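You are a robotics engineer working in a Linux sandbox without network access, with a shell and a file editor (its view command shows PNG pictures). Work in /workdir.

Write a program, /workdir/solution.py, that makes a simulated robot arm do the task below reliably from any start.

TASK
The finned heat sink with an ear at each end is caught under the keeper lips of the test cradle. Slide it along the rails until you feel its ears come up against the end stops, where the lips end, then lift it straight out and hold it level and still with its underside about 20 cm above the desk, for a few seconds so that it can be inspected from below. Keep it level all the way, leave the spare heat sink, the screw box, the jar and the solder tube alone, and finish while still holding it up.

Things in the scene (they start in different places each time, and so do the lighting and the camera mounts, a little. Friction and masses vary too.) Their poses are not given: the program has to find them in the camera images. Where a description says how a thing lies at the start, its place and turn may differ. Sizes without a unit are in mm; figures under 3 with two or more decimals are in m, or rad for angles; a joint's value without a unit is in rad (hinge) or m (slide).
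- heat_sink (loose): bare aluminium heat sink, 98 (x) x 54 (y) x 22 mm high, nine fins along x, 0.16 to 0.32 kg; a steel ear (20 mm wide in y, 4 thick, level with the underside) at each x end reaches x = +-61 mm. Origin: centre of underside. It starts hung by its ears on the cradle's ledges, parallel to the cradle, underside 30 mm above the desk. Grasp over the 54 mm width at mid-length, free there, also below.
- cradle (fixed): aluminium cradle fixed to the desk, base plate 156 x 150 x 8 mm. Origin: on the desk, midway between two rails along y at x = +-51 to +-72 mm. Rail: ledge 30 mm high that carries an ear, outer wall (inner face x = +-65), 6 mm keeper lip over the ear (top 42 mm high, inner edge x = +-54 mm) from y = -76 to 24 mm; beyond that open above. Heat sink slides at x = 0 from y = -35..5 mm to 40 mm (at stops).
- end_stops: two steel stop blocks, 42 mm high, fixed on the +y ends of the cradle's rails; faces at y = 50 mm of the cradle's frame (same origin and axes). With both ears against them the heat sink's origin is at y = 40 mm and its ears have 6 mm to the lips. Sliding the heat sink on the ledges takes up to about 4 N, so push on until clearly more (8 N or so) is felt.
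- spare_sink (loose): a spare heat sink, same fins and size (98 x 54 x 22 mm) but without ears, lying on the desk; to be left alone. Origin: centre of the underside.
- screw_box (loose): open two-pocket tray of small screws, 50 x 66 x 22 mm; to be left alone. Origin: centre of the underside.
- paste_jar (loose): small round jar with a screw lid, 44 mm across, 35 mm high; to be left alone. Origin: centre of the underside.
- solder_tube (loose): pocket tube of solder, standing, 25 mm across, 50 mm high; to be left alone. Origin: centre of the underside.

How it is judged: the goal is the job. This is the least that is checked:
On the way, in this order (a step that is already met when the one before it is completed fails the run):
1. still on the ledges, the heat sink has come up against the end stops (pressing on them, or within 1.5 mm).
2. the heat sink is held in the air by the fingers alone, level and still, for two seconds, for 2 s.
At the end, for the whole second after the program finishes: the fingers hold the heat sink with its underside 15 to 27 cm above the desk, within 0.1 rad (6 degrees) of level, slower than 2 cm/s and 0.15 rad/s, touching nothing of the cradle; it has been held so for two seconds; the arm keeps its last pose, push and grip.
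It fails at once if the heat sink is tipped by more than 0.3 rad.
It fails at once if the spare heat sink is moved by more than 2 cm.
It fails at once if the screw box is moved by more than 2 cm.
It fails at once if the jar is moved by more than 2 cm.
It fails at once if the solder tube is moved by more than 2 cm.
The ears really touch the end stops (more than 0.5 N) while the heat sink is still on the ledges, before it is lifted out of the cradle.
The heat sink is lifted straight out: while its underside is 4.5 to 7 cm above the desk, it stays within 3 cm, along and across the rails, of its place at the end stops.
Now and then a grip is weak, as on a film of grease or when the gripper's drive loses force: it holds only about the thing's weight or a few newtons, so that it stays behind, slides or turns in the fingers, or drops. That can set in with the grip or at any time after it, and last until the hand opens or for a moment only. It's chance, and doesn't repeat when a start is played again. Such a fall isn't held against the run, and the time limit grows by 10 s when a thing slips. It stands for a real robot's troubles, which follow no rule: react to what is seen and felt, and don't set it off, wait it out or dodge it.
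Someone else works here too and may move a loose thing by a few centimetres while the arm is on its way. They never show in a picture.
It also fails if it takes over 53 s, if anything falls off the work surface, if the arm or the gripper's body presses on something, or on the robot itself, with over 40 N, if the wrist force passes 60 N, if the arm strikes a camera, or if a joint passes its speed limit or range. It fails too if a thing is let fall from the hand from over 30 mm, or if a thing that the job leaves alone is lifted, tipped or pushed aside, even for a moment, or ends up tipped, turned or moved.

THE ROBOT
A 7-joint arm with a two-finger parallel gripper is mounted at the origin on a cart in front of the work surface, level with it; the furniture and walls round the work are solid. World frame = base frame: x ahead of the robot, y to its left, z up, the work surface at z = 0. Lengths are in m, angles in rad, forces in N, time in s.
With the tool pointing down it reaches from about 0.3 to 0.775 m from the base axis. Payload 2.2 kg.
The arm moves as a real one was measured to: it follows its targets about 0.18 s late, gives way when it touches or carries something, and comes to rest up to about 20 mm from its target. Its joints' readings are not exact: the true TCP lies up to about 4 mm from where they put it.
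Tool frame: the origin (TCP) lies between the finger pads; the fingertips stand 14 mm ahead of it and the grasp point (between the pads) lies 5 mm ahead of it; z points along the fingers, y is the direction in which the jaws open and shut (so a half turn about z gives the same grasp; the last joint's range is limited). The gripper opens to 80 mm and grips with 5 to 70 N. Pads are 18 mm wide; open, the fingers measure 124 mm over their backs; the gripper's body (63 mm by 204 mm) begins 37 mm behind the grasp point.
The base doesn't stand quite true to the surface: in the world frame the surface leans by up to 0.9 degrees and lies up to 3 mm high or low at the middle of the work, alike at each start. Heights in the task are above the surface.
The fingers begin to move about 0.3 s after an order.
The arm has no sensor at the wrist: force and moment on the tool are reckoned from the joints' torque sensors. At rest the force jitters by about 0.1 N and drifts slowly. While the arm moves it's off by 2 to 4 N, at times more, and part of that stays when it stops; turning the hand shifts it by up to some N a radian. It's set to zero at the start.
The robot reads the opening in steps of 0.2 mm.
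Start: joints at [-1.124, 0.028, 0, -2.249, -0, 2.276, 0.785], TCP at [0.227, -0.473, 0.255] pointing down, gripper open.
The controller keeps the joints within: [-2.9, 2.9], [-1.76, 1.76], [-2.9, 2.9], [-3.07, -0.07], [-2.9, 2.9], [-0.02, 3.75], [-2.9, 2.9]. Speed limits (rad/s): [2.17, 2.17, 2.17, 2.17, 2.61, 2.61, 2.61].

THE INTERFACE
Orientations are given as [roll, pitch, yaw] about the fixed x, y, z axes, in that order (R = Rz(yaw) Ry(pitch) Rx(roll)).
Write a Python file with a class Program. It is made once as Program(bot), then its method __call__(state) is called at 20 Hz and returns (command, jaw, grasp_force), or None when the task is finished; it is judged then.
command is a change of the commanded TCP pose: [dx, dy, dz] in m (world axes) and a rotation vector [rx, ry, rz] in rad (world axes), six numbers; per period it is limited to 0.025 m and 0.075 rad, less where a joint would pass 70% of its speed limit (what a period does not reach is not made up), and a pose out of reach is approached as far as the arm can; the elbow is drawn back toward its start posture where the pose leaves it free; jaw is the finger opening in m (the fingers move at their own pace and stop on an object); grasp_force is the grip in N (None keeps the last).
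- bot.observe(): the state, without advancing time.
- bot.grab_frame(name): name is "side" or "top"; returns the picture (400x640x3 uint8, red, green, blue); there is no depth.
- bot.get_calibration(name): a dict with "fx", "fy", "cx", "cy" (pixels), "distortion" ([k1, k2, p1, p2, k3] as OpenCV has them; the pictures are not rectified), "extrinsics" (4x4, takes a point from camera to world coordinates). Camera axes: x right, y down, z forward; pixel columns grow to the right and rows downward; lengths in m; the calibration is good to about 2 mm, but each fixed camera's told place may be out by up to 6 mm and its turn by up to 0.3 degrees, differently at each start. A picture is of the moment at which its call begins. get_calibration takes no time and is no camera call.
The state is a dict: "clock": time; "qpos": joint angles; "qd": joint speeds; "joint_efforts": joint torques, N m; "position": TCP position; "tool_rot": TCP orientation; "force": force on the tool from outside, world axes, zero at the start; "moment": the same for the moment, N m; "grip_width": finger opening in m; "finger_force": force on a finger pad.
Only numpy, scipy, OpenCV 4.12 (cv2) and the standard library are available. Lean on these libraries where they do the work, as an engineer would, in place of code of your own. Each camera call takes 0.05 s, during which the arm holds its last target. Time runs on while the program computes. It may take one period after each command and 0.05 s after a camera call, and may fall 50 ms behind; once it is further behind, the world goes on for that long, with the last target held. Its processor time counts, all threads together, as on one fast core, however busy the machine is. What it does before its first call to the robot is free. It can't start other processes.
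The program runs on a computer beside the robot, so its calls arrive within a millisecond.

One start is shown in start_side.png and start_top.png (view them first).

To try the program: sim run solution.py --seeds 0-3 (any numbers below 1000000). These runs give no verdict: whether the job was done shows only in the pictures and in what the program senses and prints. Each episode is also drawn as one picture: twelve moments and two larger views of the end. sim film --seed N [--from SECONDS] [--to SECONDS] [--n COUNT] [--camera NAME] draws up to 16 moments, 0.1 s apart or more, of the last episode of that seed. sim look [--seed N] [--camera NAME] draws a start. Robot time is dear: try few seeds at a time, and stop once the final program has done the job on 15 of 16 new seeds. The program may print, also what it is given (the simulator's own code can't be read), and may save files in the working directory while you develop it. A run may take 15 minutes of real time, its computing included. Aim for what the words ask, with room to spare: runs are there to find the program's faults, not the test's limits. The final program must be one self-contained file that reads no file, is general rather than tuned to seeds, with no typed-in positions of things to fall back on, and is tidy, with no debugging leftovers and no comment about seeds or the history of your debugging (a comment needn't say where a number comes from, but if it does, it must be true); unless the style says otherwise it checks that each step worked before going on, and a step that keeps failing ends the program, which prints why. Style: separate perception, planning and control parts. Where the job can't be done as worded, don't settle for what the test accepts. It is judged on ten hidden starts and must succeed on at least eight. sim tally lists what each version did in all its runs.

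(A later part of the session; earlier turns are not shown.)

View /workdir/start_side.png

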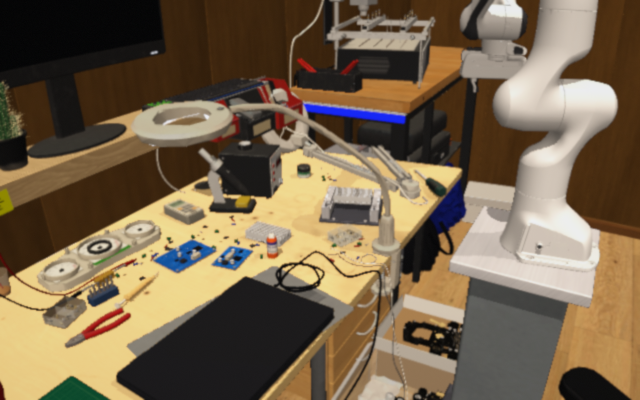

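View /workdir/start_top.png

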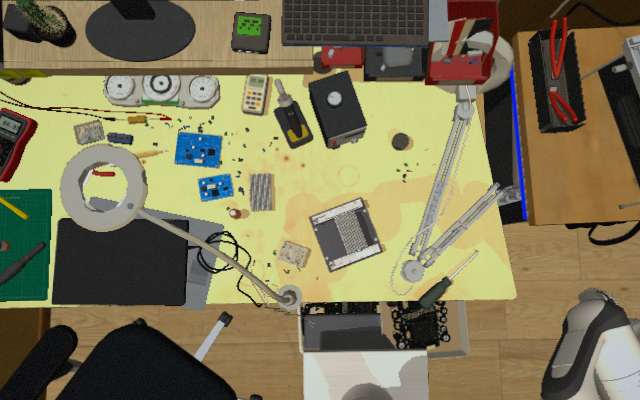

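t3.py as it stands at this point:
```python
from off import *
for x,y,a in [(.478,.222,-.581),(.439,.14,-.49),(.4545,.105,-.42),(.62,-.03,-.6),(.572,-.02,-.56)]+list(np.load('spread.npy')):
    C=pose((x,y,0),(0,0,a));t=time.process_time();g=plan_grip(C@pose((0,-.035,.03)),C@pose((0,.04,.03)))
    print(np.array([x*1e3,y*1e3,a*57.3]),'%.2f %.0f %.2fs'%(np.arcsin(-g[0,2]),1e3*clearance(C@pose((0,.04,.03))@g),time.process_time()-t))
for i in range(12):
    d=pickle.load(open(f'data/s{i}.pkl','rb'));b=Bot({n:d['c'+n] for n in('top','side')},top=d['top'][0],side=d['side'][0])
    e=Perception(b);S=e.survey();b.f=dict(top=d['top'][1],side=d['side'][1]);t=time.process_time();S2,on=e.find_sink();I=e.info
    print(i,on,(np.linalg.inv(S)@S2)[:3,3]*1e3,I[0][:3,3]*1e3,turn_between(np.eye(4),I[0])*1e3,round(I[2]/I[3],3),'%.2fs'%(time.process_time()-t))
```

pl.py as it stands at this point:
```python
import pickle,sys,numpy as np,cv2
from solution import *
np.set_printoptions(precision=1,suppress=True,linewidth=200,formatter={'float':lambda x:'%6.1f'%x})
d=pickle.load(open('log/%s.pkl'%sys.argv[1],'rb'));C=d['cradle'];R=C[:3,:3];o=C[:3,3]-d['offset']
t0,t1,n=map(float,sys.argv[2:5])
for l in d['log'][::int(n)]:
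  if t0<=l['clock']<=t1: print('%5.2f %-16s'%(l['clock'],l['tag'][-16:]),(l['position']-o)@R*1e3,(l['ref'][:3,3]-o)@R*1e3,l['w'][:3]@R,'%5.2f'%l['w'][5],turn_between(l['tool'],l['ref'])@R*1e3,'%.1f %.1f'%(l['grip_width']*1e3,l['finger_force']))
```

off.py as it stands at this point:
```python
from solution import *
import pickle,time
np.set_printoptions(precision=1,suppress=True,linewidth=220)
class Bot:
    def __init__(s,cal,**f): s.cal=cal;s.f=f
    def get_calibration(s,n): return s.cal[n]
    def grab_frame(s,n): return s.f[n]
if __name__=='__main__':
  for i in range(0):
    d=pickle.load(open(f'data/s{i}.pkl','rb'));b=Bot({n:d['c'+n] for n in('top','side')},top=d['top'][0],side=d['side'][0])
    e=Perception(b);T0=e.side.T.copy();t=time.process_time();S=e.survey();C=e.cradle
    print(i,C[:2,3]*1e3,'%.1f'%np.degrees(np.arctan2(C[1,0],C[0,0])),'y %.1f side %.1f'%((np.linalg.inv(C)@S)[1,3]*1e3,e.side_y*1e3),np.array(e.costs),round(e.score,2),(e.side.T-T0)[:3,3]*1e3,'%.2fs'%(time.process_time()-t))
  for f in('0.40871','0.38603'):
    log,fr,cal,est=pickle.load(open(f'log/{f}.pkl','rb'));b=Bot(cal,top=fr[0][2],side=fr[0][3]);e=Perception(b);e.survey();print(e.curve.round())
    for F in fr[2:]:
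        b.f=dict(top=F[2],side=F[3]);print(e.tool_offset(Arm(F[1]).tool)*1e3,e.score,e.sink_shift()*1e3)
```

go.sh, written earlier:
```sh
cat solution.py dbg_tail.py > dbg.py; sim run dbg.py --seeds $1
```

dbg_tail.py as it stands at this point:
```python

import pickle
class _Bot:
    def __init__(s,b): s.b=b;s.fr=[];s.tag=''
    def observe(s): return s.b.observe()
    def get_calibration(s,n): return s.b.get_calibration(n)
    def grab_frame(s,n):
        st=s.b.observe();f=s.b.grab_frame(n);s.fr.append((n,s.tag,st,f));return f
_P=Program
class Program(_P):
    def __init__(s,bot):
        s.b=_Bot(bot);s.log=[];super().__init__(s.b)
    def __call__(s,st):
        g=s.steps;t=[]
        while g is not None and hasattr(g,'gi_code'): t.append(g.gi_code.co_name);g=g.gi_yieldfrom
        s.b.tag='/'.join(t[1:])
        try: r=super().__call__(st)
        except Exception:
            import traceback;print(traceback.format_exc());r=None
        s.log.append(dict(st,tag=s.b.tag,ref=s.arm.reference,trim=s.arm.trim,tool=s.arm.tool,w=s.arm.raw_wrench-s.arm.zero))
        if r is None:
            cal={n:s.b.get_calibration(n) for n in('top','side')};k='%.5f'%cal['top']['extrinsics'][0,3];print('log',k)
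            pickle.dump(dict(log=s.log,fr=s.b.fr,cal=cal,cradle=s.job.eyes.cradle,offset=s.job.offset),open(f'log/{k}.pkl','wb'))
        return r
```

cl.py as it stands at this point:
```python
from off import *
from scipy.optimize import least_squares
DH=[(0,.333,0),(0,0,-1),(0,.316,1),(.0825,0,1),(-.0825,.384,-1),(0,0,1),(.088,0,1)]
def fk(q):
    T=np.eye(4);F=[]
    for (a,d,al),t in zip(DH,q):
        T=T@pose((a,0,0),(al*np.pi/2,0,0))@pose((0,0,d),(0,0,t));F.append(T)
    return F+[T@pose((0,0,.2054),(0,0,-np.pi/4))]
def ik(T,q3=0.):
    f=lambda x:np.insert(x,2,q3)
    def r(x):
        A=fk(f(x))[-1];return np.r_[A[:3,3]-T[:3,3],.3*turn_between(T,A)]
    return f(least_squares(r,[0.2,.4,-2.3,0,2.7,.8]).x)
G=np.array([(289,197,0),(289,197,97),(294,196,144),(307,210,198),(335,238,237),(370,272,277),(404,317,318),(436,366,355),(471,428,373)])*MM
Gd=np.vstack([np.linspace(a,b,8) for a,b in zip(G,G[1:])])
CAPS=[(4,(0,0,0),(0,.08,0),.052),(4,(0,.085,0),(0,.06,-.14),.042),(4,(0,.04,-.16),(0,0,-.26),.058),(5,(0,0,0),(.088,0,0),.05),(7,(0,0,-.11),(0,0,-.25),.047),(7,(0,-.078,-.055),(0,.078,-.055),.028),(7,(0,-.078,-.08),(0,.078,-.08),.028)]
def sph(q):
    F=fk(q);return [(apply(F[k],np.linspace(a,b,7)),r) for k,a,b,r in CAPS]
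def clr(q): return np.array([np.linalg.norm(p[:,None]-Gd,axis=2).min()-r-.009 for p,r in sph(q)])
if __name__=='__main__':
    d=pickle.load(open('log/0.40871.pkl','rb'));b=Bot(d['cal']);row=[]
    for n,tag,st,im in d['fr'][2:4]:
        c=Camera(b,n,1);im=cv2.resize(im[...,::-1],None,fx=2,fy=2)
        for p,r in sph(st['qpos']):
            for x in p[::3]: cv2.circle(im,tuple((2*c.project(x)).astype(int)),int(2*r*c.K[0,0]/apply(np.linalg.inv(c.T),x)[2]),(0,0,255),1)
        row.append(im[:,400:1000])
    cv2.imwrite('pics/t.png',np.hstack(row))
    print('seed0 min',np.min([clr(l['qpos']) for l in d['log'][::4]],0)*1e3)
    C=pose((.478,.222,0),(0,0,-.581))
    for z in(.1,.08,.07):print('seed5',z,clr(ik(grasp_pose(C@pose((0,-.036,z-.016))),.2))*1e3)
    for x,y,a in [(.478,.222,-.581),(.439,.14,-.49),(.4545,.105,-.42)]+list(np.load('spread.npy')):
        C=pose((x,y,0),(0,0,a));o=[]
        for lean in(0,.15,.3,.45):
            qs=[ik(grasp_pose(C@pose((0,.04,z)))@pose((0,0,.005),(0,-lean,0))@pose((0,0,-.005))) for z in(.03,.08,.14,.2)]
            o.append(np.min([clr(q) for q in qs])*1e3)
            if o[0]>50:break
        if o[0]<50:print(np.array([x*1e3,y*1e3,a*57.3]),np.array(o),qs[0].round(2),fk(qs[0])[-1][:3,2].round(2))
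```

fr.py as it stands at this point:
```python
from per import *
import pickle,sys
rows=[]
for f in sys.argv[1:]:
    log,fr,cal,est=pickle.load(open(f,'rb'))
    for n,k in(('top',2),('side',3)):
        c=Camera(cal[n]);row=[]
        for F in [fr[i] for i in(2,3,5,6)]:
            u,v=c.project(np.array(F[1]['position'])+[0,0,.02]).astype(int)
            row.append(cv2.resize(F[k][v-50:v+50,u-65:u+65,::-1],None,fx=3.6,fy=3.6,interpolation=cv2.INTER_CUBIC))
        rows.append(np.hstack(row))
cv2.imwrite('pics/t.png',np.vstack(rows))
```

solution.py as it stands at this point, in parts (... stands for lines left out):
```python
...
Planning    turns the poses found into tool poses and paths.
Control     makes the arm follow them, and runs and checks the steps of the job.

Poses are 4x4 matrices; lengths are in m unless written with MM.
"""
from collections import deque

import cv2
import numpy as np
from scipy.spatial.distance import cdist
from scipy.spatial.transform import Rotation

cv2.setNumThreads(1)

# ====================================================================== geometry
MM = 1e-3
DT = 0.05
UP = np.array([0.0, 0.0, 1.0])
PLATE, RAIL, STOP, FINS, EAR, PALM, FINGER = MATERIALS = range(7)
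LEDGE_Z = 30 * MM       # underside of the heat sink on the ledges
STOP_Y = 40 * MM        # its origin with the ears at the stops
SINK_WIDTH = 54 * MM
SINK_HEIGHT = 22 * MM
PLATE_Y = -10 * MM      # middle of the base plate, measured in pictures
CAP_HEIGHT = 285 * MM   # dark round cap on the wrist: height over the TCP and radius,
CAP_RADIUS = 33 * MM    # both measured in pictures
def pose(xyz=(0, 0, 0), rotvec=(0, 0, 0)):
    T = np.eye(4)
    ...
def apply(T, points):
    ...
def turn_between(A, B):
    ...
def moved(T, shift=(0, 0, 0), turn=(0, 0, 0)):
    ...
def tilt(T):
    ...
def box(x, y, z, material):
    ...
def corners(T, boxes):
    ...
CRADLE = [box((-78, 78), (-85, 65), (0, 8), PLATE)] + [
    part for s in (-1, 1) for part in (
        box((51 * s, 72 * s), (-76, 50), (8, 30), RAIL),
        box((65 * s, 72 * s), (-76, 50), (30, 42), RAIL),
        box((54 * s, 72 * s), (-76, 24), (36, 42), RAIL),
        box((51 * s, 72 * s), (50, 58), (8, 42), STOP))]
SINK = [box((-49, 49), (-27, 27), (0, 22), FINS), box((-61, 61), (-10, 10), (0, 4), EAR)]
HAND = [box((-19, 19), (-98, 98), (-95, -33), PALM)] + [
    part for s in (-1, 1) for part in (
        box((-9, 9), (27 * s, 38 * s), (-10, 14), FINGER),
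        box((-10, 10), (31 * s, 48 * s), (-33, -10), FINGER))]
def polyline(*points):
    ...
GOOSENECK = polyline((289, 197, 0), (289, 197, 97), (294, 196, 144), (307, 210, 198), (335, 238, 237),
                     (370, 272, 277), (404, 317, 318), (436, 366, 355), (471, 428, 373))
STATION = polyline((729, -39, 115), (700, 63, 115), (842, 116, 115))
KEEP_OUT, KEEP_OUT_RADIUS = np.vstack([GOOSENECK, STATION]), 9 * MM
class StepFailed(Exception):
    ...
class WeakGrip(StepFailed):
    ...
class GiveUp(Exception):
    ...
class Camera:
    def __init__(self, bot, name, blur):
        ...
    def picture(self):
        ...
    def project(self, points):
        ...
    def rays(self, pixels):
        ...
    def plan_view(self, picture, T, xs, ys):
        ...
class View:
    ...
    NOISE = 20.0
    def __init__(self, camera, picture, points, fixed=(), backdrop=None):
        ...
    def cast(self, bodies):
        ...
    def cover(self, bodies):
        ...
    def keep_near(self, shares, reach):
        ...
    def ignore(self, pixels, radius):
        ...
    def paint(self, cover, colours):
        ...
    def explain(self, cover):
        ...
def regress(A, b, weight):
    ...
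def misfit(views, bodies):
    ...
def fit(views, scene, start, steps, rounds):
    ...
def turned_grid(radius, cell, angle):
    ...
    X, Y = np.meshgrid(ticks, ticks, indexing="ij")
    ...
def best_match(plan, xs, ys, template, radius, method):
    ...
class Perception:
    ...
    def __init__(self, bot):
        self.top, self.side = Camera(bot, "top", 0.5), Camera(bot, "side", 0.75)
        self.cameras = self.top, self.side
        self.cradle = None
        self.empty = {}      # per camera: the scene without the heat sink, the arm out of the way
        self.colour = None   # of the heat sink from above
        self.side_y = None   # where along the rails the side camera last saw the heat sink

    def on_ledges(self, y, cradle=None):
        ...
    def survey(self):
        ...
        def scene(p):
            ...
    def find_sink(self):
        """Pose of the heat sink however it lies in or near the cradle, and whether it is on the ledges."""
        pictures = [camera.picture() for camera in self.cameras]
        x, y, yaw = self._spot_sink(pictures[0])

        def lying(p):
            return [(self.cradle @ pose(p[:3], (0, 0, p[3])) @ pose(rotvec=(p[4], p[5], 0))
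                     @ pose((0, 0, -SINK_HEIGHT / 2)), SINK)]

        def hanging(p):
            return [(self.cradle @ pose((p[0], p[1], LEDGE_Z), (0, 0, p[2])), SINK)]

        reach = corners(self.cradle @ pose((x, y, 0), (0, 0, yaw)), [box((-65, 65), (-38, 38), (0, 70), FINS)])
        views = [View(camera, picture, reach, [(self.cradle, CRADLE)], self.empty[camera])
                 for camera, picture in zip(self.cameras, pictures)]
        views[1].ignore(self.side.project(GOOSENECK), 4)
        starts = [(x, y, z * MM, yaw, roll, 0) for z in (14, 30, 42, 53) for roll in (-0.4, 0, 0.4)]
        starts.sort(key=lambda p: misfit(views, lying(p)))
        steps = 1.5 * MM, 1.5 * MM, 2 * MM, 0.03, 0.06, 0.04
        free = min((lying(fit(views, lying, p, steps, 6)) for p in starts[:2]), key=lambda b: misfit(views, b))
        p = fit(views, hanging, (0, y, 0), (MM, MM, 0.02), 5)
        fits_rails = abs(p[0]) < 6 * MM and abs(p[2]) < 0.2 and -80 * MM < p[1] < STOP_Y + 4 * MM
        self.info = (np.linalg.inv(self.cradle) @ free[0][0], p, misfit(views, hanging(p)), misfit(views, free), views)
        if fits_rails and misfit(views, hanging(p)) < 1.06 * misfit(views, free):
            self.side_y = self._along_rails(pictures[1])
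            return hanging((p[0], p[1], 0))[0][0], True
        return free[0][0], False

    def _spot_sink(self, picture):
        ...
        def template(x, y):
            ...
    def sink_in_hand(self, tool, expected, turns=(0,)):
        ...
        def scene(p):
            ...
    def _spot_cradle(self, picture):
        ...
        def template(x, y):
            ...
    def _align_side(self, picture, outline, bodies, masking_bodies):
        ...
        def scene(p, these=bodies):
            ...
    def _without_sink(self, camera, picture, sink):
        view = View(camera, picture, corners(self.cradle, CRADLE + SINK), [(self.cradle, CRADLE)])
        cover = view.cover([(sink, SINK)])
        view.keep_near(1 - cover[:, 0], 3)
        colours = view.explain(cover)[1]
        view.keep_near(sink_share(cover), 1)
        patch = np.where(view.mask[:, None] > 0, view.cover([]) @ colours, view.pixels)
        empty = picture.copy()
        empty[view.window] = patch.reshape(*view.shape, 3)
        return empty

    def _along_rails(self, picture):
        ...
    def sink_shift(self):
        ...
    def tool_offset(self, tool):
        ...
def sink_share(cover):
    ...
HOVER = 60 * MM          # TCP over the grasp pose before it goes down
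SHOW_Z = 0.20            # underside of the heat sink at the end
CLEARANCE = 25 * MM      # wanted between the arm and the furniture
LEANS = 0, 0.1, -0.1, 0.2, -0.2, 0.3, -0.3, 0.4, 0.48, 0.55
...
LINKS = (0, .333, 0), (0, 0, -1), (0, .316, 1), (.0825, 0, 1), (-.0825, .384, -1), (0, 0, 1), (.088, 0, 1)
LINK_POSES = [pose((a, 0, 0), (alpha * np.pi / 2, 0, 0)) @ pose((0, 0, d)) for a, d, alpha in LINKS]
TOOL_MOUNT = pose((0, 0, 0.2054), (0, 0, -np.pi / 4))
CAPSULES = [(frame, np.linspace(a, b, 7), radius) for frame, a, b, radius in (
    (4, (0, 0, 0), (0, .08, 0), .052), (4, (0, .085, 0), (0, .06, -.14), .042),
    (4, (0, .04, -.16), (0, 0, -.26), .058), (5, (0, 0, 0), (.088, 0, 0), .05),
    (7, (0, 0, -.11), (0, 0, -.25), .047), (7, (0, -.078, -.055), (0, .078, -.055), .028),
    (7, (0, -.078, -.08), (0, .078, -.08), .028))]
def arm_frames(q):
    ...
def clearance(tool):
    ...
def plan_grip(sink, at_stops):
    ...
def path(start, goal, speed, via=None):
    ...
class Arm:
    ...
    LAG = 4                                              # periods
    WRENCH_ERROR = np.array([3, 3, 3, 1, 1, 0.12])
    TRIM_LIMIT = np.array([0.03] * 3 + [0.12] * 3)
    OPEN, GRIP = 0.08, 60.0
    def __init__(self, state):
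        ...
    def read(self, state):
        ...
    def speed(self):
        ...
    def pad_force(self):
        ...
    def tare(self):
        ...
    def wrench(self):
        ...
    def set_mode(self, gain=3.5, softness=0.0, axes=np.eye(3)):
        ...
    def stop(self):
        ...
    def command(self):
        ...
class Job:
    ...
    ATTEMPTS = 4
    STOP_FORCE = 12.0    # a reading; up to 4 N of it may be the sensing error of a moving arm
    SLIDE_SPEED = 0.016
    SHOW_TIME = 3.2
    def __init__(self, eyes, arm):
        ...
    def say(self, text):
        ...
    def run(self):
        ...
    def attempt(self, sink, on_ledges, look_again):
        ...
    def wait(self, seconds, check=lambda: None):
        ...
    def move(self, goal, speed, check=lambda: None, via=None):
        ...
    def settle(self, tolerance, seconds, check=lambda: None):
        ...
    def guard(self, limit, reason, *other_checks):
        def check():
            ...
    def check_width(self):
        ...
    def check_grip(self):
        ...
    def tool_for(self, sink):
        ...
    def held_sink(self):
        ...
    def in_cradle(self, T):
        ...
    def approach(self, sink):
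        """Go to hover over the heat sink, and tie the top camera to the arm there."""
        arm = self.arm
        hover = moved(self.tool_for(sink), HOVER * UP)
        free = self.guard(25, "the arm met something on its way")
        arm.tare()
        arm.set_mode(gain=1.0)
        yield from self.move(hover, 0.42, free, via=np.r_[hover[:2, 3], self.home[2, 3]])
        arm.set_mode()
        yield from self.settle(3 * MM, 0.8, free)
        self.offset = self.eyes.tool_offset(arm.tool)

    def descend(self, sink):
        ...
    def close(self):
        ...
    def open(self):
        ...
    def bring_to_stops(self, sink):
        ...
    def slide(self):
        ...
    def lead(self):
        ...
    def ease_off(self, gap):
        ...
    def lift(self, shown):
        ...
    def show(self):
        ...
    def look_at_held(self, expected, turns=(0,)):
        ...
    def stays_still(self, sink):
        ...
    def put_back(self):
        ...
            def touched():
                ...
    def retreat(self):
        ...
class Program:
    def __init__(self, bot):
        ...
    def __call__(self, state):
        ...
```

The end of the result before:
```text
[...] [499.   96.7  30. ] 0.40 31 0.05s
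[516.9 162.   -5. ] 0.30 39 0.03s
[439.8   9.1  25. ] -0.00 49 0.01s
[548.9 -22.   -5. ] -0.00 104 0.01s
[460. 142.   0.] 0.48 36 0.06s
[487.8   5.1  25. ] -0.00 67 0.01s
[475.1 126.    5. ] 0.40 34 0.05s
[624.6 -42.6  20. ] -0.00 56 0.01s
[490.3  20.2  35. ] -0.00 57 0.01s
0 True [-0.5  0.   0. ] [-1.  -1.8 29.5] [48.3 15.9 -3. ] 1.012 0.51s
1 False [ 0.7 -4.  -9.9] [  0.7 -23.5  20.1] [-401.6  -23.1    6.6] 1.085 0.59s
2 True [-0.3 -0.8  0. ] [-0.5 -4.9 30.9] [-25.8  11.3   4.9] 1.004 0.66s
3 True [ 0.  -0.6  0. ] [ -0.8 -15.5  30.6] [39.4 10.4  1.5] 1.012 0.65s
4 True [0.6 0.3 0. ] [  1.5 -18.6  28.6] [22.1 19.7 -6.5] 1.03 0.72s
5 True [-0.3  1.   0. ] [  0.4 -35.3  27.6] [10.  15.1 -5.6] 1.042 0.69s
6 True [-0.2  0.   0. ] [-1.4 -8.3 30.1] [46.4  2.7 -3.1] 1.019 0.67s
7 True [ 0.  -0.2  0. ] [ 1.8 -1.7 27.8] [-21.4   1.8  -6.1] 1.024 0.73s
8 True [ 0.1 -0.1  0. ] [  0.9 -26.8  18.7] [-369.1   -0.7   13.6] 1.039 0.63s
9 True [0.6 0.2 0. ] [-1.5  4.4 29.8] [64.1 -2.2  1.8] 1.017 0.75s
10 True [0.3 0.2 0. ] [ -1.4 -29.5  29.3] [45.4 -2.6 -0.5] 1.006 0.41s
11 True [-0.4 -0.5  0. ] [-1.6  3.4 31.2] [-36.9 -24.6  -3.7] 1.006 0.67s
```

```bash
cd /workdir; python3 - <<'E'
s=open('solution.py').read()
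def rep(a,b):
    global s
    assert s.count(a)==1,a
    s=s.replace(a,b)
rep('''        self.colour = None ''','''        self.darkest = {}    # per camera: the plate's colour; what is darker than that is shadow
        self.colour = None ''')
rep('''        colours = view.explain(cover)[1]
''','''        colours = view.explain(cover)[1]
        self.darkest[camera] = np.percentile(view.pixels[cover[:, 3 + 3 * PLATE] > 0.9], 70, axis=0).astype(np.float32)
''')
rep('''        views = [View(camera, picture, reach, [(self.cradle, CRADLE)], self.empty[camera])
''','''        views = [View(camera, np.maximum(picture, self.darkest[camera]), reach, [(self.cradle, CRADLE)],
                      np.maximum(self.empty[camera], self.darkest[camera]))
''')
rep('''        self.offset = self.eyes.tool_offset(arm.tool)
''','''        self.offset = self.eyes.tool_offset(arm.tool)
        self.say(f"   offset {self.offset*1e3}")
''')
rep("import cv2\n","import cv2\n")
open('solution.py','w').write(s)
E
OMP_NUM_THREADS=1 python3 t3.py | tail -12; sed -i 's/^import pickle/import pickle;np.set_printoptions(precision=3,suppress=True)/' dbg_tail.py; mv log/* old/; sh go.sh 5,115,111,0
```

```text
0 True [-0.5 -0.   0. ] [-0.7 -2.1 29.3] [37.8 16.1 -3.6] 1.009 0.77s
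1 True [0.3 0.9 0. ] [  1.  -17.   30.3] [ 62.2 -14.3  13.6] 1.013 0.66s
2 True [-0.3 -1.   0. ] [-0.6 -5.4 30.7] [-34.5  11.5   2.5] 1.007 0.72s
3 True [ 0.1 -0.5  0. ] [ -0.2 -16.4  29.9] [17.   4.3  3.8] 1.0 0.60s
4 True [0.1 0.5 0. ] [  1.4 -18.4  28.7] [26.8 18.8 -4. ] 1.035 0.60s
5 True [-0.5  1.3  0. ] [  0.8 -35.1  27.8] [ 17.6  21.  -14.2] 1.048 0.54s
6 True [-0.9  0.1  0. ] [-1.4 -8.3 30.1] [47.2  1.1 -4.8] 1.031 0.47s
7 True [0.1 0.  0. ] [ 2.  -1.5 27.7] [-10.6   0.6 -11. ] 1.027 0.50s
8 True [ 0. -0.  0.] [  0.  -17.1  30.4] [50.1 -3.9  0.5] 1.022 0.52s
9 True [0.7 0.2 0. ] [-1.2  4.  29.4] [49.3 -6.6  3.7] 1.013 0.51s
10 True [0.2 0.3 0. ] [ -1.6 -29.4  29.3] [34.4 -0.6 -0.9] 1.007 0.40s
11 True [-0.8 -0.7  0. ] [-1.6  3.6 30.6] [  6.9 -20.   -0.2] 1.003 0.49s
seed 5: ran (23.8 s, 0.55 s of it while the program computed)
  peaks (forces smoothed over 0.04 s; joint_speed as a share of its limit): {'wrist_N': 13.98, 'joint_speed': 0.4}
  printed:
      0.0 s  heat sink found on the ledges; the hand will lean by 0.48 rad
      4.5 s     offset [-3.595 -1.962  1.014]
     14.2 s  felt 13 N at y = 33.0 mm, -85 mm off centre
     19.1 s  seen 201 mm up, 0.027 rad off level, 0.2 mm low in the fingers
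     19.7 s     [ 1.659 -1.09  -0.551] [-0.002 -0.004  0.   ]
     20.2 s     [ 1.973 -1.296 -0.74 ] [-0.005 -0.007  0.   ]
     20.8 s     [ 1.462 -0.961 -0.894] [-0.001 -0.002  0.   ]
     21.4 s     [ 1.71  -1.124 -0.873] [-0.002 -0.003  0.   ]
     21.9 s     [ 1.673 -1.099 -0.92 ] [-0.002 -0.003  0.   ]
     22.4 s     [ 2.015 -1.324 -0.957] [-0.002 -0.004  0.   ]
     22.4 s  done: holding the heat sink up
    log 0.38504
seed 115: ran (22.7 s, 0.6 s of it while the program computed)
  peaks (forces smoothed over 0.04 s; joint_speed as a share of its limit): {'wrist_N': 13.82, 'joint_speed': 0.43}
  printed:
      0.0 s  heat sink found on the ledges; the hand will lean by 0.55 rad
      4.2 s     offset [-4.682 -3.409  3.462]
     13.4 s  felt 13 N at y = 34.3 mm, -54 mm off centre
     18.1 s  seen 201 mm up, 0.013 rad off level, 1.0 mm low in the fingers
     18.6 s     [-0.349 -0.141 -0.372] [-0.004  0.01  -0.   ]
     19.1 s     [-0.238 -0.096 -0.332] [-0.004  0.009 -0.   ]
     19.7 s     [ 0.38   0.153 -0.624] [-0.002  0.005 -0.   ]
     20.2 s     [-0.174 -0.071 -0.383] [ 0.002 -0.004  0.   ]
     20.8 s     [ 0.11   0.044 -0.399] [ 0.002 -0.005  0.   ]
     21.4 s     [-0.03  -0.012 -0.222] [ 0.004 -0.009  0.   ]
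     21.4 s  done: holding the heat sink up
    log 0.39225
seed 111: stopped at 53.00 s: out of time (53.0 s, 1.74 s of it while the program computed)
  peaks (forces smoothed over 0.04 s; joint_speed as a share of its limit): {'wrist_N': 22.26, 'joint_speed': 0.4}
  printed:
      0.0 s  heat sink found on the ledges; the hand will lean by 0.00 rad
      4.4 s     offset [ 0.803 -6.362  0.041]
     12.3 s  felt 14 N at y = 40.0 mm, 46 mm off centre
     13.9 s  the heat sink is caught
     18.7 s  heat sink found on the ledges; the hand will lean by 0.00 rad
     22.5 s     offset [ 0.231 -6.276  0.023]
     28.7 s  felt 13 N at y = 39.9 mm, 39 mm off centre
     30.5 s  the heat sink is caught
     35.3 s  heat sink found on the ledges; the hand will lean by 0.00 rad
     39.2 s     offset [ 0.27  -6.472  0.025]
     45.1 s  felt 13 N at y = 40.0 mm, 34 mm off centre
     46.9 s  the heat sink is caught
     51.7 s  heat sink found on the ledges; the hand will lean by 0.00 rad
seed 0: ran (29.07 s, 0.97 s of it while the program computed)
  peaks (forces smoothed over 0.04 s; joint_speed as a share of its limit): {'wrist_N': 12.82, 'joint_speed': 0.39}
  printed:
      0.0 s  heat sink found on the ledges; the hand will lean by 0.20 rad
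      4.3 s     offset [ 2.258 -1.68  -0.527]
      4.3 s  the heat sink has been moved
      7.6 s  heat sink found on the ledges; the hand will lean by 0.20 rad
     11.7 s     offset [ 2.075 -1.604 -0.492]
     19.9 s  felt 13 N at y = 37.2 mm, 2 mm off centre
     24.4 s  seen 200 mm up, 0.044 rad off level, 1.9 mm low in the fingers
     25.0 s     [-0.254  0.115 -0.039] [0. 0. 0.]
     25.5 s     [ 0.054 -0.025  0.143] [-0.003 -0.007 -0.   ]
     26.1 s     [-0.192  0.086  0.168] [-0.002 -0.005 -0.   ]
     26.6 s     [-0.228  0.102  0.214] [-0.002 -0.005 -0.   ]
     27.2 s     [-0.151  0.068  0.132] [-0.002 -0.004 -0.   ]
     27.7 s     [-0.177  0.08   0.121] [-0.002 -0.004 -0.   ]
     27.7 s  done: holding the heat sink up
    log 0.40871
seed 0 drawn, picture: /workdir/pics/film_22_0.png
seed 5 drawn, picture: /workdir/pics/film_22_5.png
seed 111 drawn, picture: /workdir/pics/film_22_111.png
seed 115 drawn, picture: /workdir/pics/film_22_115.png
4 run
```

View /workdir/pics/film_22_111.png

```bash
cd /workdir; python3 pl.py 0.38504 4 17 5; sed -n 12p looks.txt; cat > t4.py <<'E'
from off import *
d=pickle.load(open('log/0.40871.pkl','rb'));fr=d['fr'];b=Bot(d['cal'],top=fr[0][3],side=fr[1][3]);e=Perception(b);S=e.survey();print(e.side_y)
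O=[]
for n,tag,st,im in fr[:7]:
    print(n,tag,st['clock'],e._along_rails(im.astype(np.float32)) if n=='side' else '')
    u,v=(e.side if n=='side' else e.top).project(S[:3,3]).astype(int);O.append(cv2.resize(im[v-55:v+45,u-55:u+55,::-1],None,fx=4,fy=4,interpolation=cv2.INTER_CUBIC))
cv2.imwrite('pics/t.png',np.vstack([np.hstack(O[0:6:2]),np.hstack(O[1:6:2])]))
E
python3 t4.py
```

View /workdir/pics/t.png

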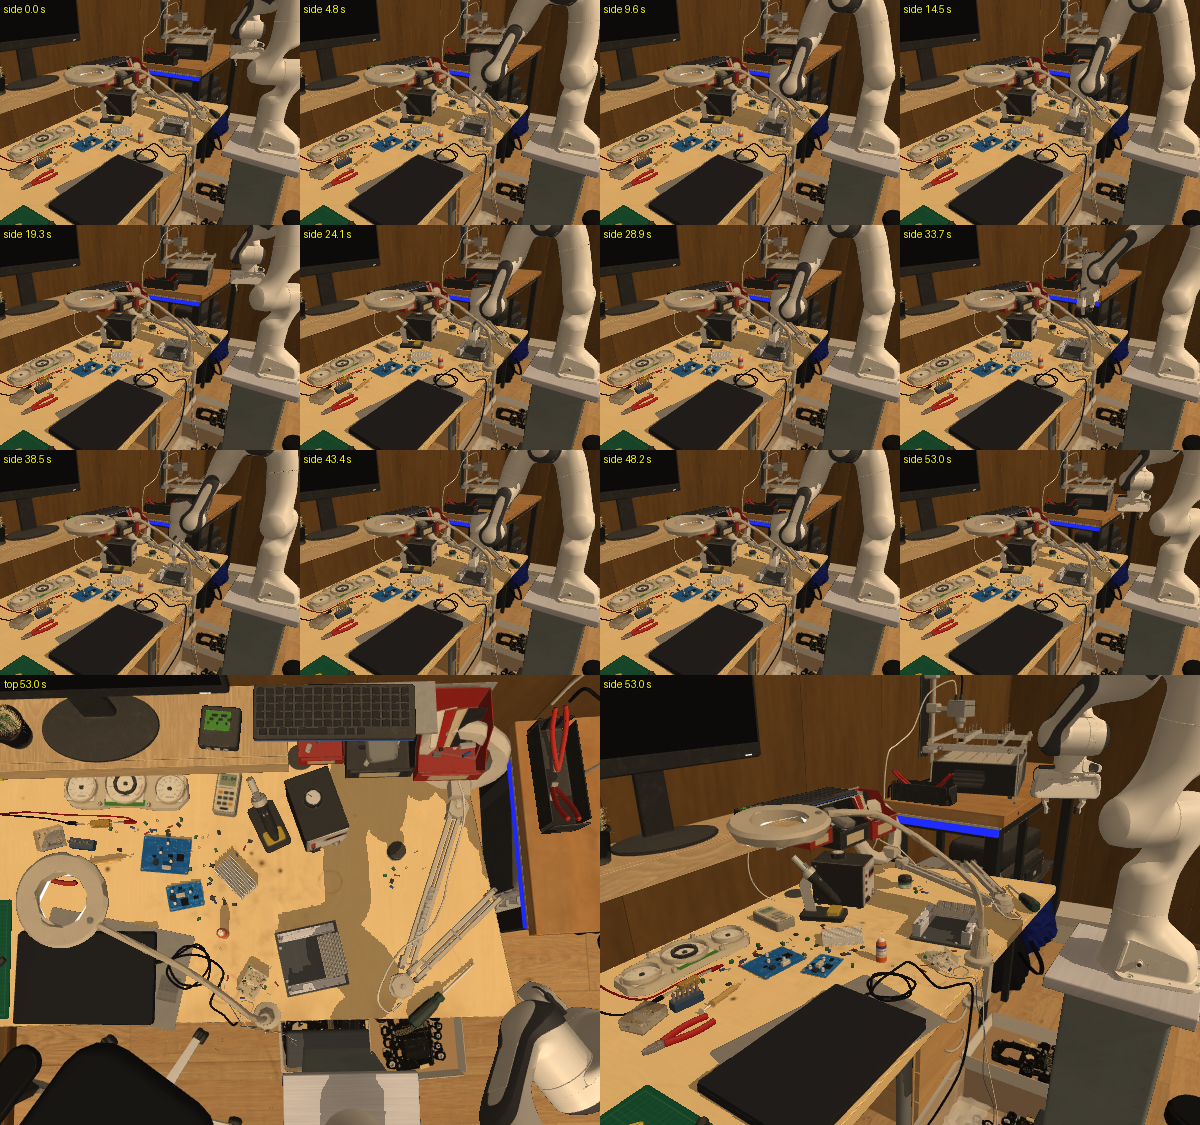

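```text
 4.15 /approach/settle [   5.0  -33.7  108.7] [   0.4  -39.5  109.8] [   4.1   -3.6   -0.3]  0.27 [  -0.7    3.0    1.9] 79.9 0.0
 4.40 /approach/settle [   3.6  -36.8  110.3] [   0.4  -39.5  109.8] [   4.9   -2.4    1.5] -0.17 [   3.5   11.6   -8.2] 79.9 0.0
 4.75 mpt/descend/move [   1.0  -41.3  108.6] [   0.9  -38.7  107.1] [   1.1    0.1    0.6] -0.18 [   6.5    5.5   -6.5] 79.9 0.0
 5.00 mpt/descend/move [   0.1  -40.5  108.0] [   1.5  -37.5   99.2] [   0.9   -0.6    0.8]  0.01 [   3.6    1.3   -2.4] 79.9 0.0
 5.25 mpt/descend/move [   0.2  -39.9  105.2] [   1.9  -36.6   87.4] [   0.4   -0.4    2.4]  0.03 [   2.3    4.9   -2.0] 79.9 0.0
 5.50 mpt/descend/move [  -0.5  -40.1   88.1] [   2.2  -36.2   74.2] [   1.9   -0.7   -0.2] -0.14 [   0.8    5.5   -0.7] 79.9 0.0
 5.75 mpt/descend/move [  -0.7  -40.0   68.8] [   2.3  -36.0   61.9] [   1.9   -1.0   -0.3] -0.09 [   2.8   -0.9   -0.2] 79.9 0.0
 6.00 mpt/descend/move [   2.6  -35.8   59.6] [   2.3  -35.9   52.9] [   0.5   -0.3    0.6] -0.01 [  -0.1   -1.4    0.5] 79.9 0.0
 6.25 mpt/descend/move [   2.7  -35.1   51.9] [   2.3  -35.9   48.9] [   0.8    0.0   -0.1] -0.14 [  -0.7   -0.6   -0.0] 79.9 0.0
 6.50 cend/settle/wait [   2.2  -35.9   47.2] [   2.3  -35.9   48.8] [   0.4    1.1    0.1] -0.37 [   0.4   -1.5   -0.2] 79.9 0.0
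 6.75 t/descend/settle [   2.9  -35.2   47.4] [   2.3  -35.9   48.8] [   0.8    0.4   -0.1] -0.26 [  -0.8   -0.2    0.6] 79.9 0.0
 7.00 t/descend/settle [   2.8  -35.0   47.3] [   2.3  -35.9   48.8] [   0.6    0.4   -0.4] -0.21 [  -1.0    0.1    0.5] 79.9 0.0
 7.25 t/descend/settle [   2.8  -35.1   47.1] [   2.3  -35.9   48.8] [   0.6    0.1   -0.4] -0.15 [  -0.9    0.1    0.6] 79.9 0.0
 7.50 stops/close/wait [   2.8  -35.2   46.8] [   2.3  -35.9   48.8] [   0.6    0.1   -0.5] -0.15 [  -0.9    0.1    0.7] 79.9 0.0
 7.75 stops/close/wait [   2.7  -35.2   46.6] [   2.3  -35.9   48.8] [  -0.0    0.0    0.0]  0.00 [  -0.8    0.1    0.7] 77.9 0.0
 8.00 stops/close/wait [   2.9  -35.4   46.3] [   2.3  -35.9   48.8] [  -0.2   -0.2   -0.5]  0.01 [  -0.5    0.4    0.7] 54.3 0.2
 8.25 stops/close/wait [   2.9  -35.2   46.4] [   2.3  -35.9   48.8] [  -0.6   -0.4    1.4]  0.07 [  -0.8    0.6    1.1] 52.9 59.9
 8.50 stops/slide/wait [   3.0  -35.0   46.4] [   2.9  -31.2   45.7] [  -0.3   -0.1    0.4] -0.00 [  -0.8    1.5    0.7] 52.9 59.9
 8.75 stops/slide/wait [   2.3  -33.1   46.6] [   2.9  -27.2   45.7] [  -0.2   -0.4   -1.8]  0.13 [  -1.0    4.0   -2.9] 52.9 59.9
 9.00 stops/slide/wait [   2.6  -29.2   46.4] [   2.9  -23.2   45.7] [  -0.7   -1.9   -0.6]  0.53 [  -4.7    5.5   -5.0] 52.9 59.9
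 9.25 stops/slide/wait [   3.1  -24.4   46.4] [   2.9  -19.2   45.7] [  -0.6   -0.8    0.5]  0.26 [  -6.8    3.8  -10.1] 52.9 59.9
 9.50 stops/slide/wait [   3.5  -20.2   46.4] [   2.9  -15.2   45.7] [  -0.5   -1.9    1.8]  0.47 [  -7.1    0.5  -15.5] 52.9 59.9
 9.75 stops/slide/wait [   3.5  -16.3   46.3] [   2.9  -11.2   45.7] [  -0.3   -1.6    2.4]  0.35 [  -7.4   -1.2  -21.2] 52.9 59.9
10.00 stops/slide/wait [   3.4  -12.5   46.3] [   2.9   -7.2   45.7] [  -0.2   -1.5    2.2]  0.32 [  -7.3   -0.6  -23.8] 52.9 59.9
10.25 stops/slide/wait [   3.3   -8.7   46.3] [   2.9   -3.2   45.7] [   0.1   -1.4    1.8]  0.24 [  -1.9    0.4  -14.9] 52.9 59.9
10.50 stops/slide/wait [   3.1   -5.0   46.2] [   2.9    0.8   45.7] [  -0.4   -0.6    2.0]  0.09 [   1.3    1.3   -7.0] 52.9 59.9
10.75 stops/slide/wait [   3.3   -1.5   46.2] [   2.9    4.8   45.7] [  -0.1   -1.5    2.6]  0.22 [   1.7    1.5   -3.9] 52.9 59.9
11.00 stops/slide/wait [   3.3    2.2   46.2] [   2.9    8.8   45.7] [  -0.4   -1.5    3.0]  0.29 [   0.7    0.8   -4.8] 52.9 59.9
11.25 stops/slide/wait [   3.1    6.4   46.2] [   2.9   12.8   45.7] [   0.4   -1.6    3.2]  0.17 [  -0.5   -0.0   -6.1] 52.9 59.9
11.50 stops/slide/wait [   3.0   10.5   46.2] [   2.9   16.8   45.7] [  -0.2   -1.6    2.8]  0.26 [  -0.3    0.1   -3.8] 52.9 59.9
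11.75 stops/slide/wait [   2.9   14.4   46.1] [   2.9   20.8   45.7] [  -1.0   -1.9    3.2]  0.43 [  -0.1   -0.1   -1.7] 52.9 59.9
12.00 stops/slide/wait [   2.6   18.8   46.1] [   2.9   24.8   45.7] [  -1.0   -1.7    3.3]  0.43 [  -1.5   -2.4   -4.9] 52.9 59.9
12.25 stops/slide/wait [   2.1   24.1   46.1] [   2.9   28.8   45.7] [  -0.7   -1.8    3.0]  0.42 [  -4.6   -4.4  -11.0] 52.9 59.9
12.50 stops/slide/wait [   2.1   28.7   46.1] [   2.9   32.8   45.7] [  -1.2   -2.1    2.3]  0.56 [  -5.9   -5.5  -16.6] 52.9 59.9
12.75 stops/slide/wait [   2.3   33.1   46.1] [   2.9   36.8   45.7] [  -2.0   -3.1    3.2]  0.94 [  -3.6   -4.3  -24.1] 52.9 59.9
13.00 stops/slide/wait [   2.5   33.4   46.1] [   2.9   40.8   45.7] [  -2.8   -6.2    4.6]  0.89 [   7.6   -5.9  -31.1] 52.9 59.9
13.25 stops/slide/wait [   2.6   33.4   46.1] [   2.9   44.8   45.7] [  -3.0   -8.5    4.8]  0.99 [   9.6   -5.3  -35.0] 52.9 60.0
13.50 stops/slide/wait [   2.6   33.4   46.2] [   2.9   48.8   45.7] [  -3.1  -10.5    4.6]  1.08 [  10.6   -4.1  -37.7] 53.1 60.0
13.75 stops/slide/wait [   2.6   33.3   46.2] [   2.9   51.2   45.7] [  -3.2  -12.6    4.8]  1.15 [  11.7   -3.7  -40.5] 53.1 60.0
14.00 stops/slide/wait [   2.7   33.3   46.2] [   2.9   51.2   45.7] [  -3.3  -12.9    5.3]  1.10 [  12.0   -3.4  -41.4] 53.1 60.0
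14.25 de/ease_off/move [   2.7   33.3   46.2] [   2.9   48.4   45.7] [  -3.3  -12.9    5.3]  1.10 [  12.0   -3.4  -41.4] 53.1 60.0
14.50 de/ease_off/move [   2.8   33.1   46.1] [   2.9   33.0   45.7] [  -4.6  -12.6    7.8]  1.05 [  11.2   -3.4  -43.3] 53.1 60.0
14.75 de/ease_off/wait [   3.4   31.9   46.1] [   2.9   32.3   45.7] [  -5.1   -6.2    5.4]  0.81 [   0.6    1.2  -57.5] 52.9 59.9
15.00 ttempt/lift/move [   3.8   31.8   46.1] [   2.9   32.3   47.6] [  -4.7   -5.3    5.7]  1.03 [  -2.8    7.0  -55.6] 52.9 59.9
15.25 ttempt/lift/move [   3.8   31.9   46.2] [   2.9   32.3   52.9] [  -3.7   -5.3    3.3]  1.10 [  -3.6    6.8  -53.8] 52.9 59.9
15.50 ttempt/lift/move [   3.8   32.1   46.4] [   2.9   32.3   59.7] [  -3.0   -4.3   -2.2]  0.96 [  -4.5    5.4  -50.9] 52.9 59.9
15.75 ttempt/lift/move [   4.6   32.5   51.3] [   2.9   32.3   65.9] [  -2.9   -5.4   -4.7]  0.81 [  -9.7    7.8  -45.5] 52.9 59.9
16.00 ttempt/lift/move [   5.7   35.4   67.7] [   2.9   32.3   69.3] [  -2.4   -1.4   -3.0]  0.84 [ -20.9   10.1  -42.9] 52.9 59.9
16.25 ttempt/lift/move [   4.2   35.2   76.4] [   2.9   32.3   71.7] [  -0.8   -0.4   -3.9]  0.37 [ -15.4    4.0  -40.7] 52.9 59.9
16.50 ttempt/lift/move [   1.3   32.8   74.1] [   2.9   32.4   83.9] [   0.5   -0.2   -3.0] -0.03 [  -4.0   -3.4  -24.5] 52.9 59.8
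16.75 ttempt/lift/move [   2.2   34.5   82.4] [   2.9   32.7  105.3] [  -1.2   -1.0   -3.4]  0.44 [  -3.1   -1.1  -11.2] 52.9 59.9
17.00 ttempt/lift/move [   2.7   36.2  108.2] [   2.8   33.6  132.7] [  -2.1   -0.9   -2.4]  0.62 [  -1.5   -0.3   -6.4] 52.9 59.9
/workdir/pics/look_14.png
-0.001640407166287214
top  0.0 
side  0.05 -0.001640407166287214
top attempt/approach/settle 4.3083 
side attempt/approach/settle 4.3583 -0.011860113032230658
top retreat/wait 7.6083 
side retreat/wait 7.6583 -0.0016425025955424553
top attempt/approach/settle 11.7167
```

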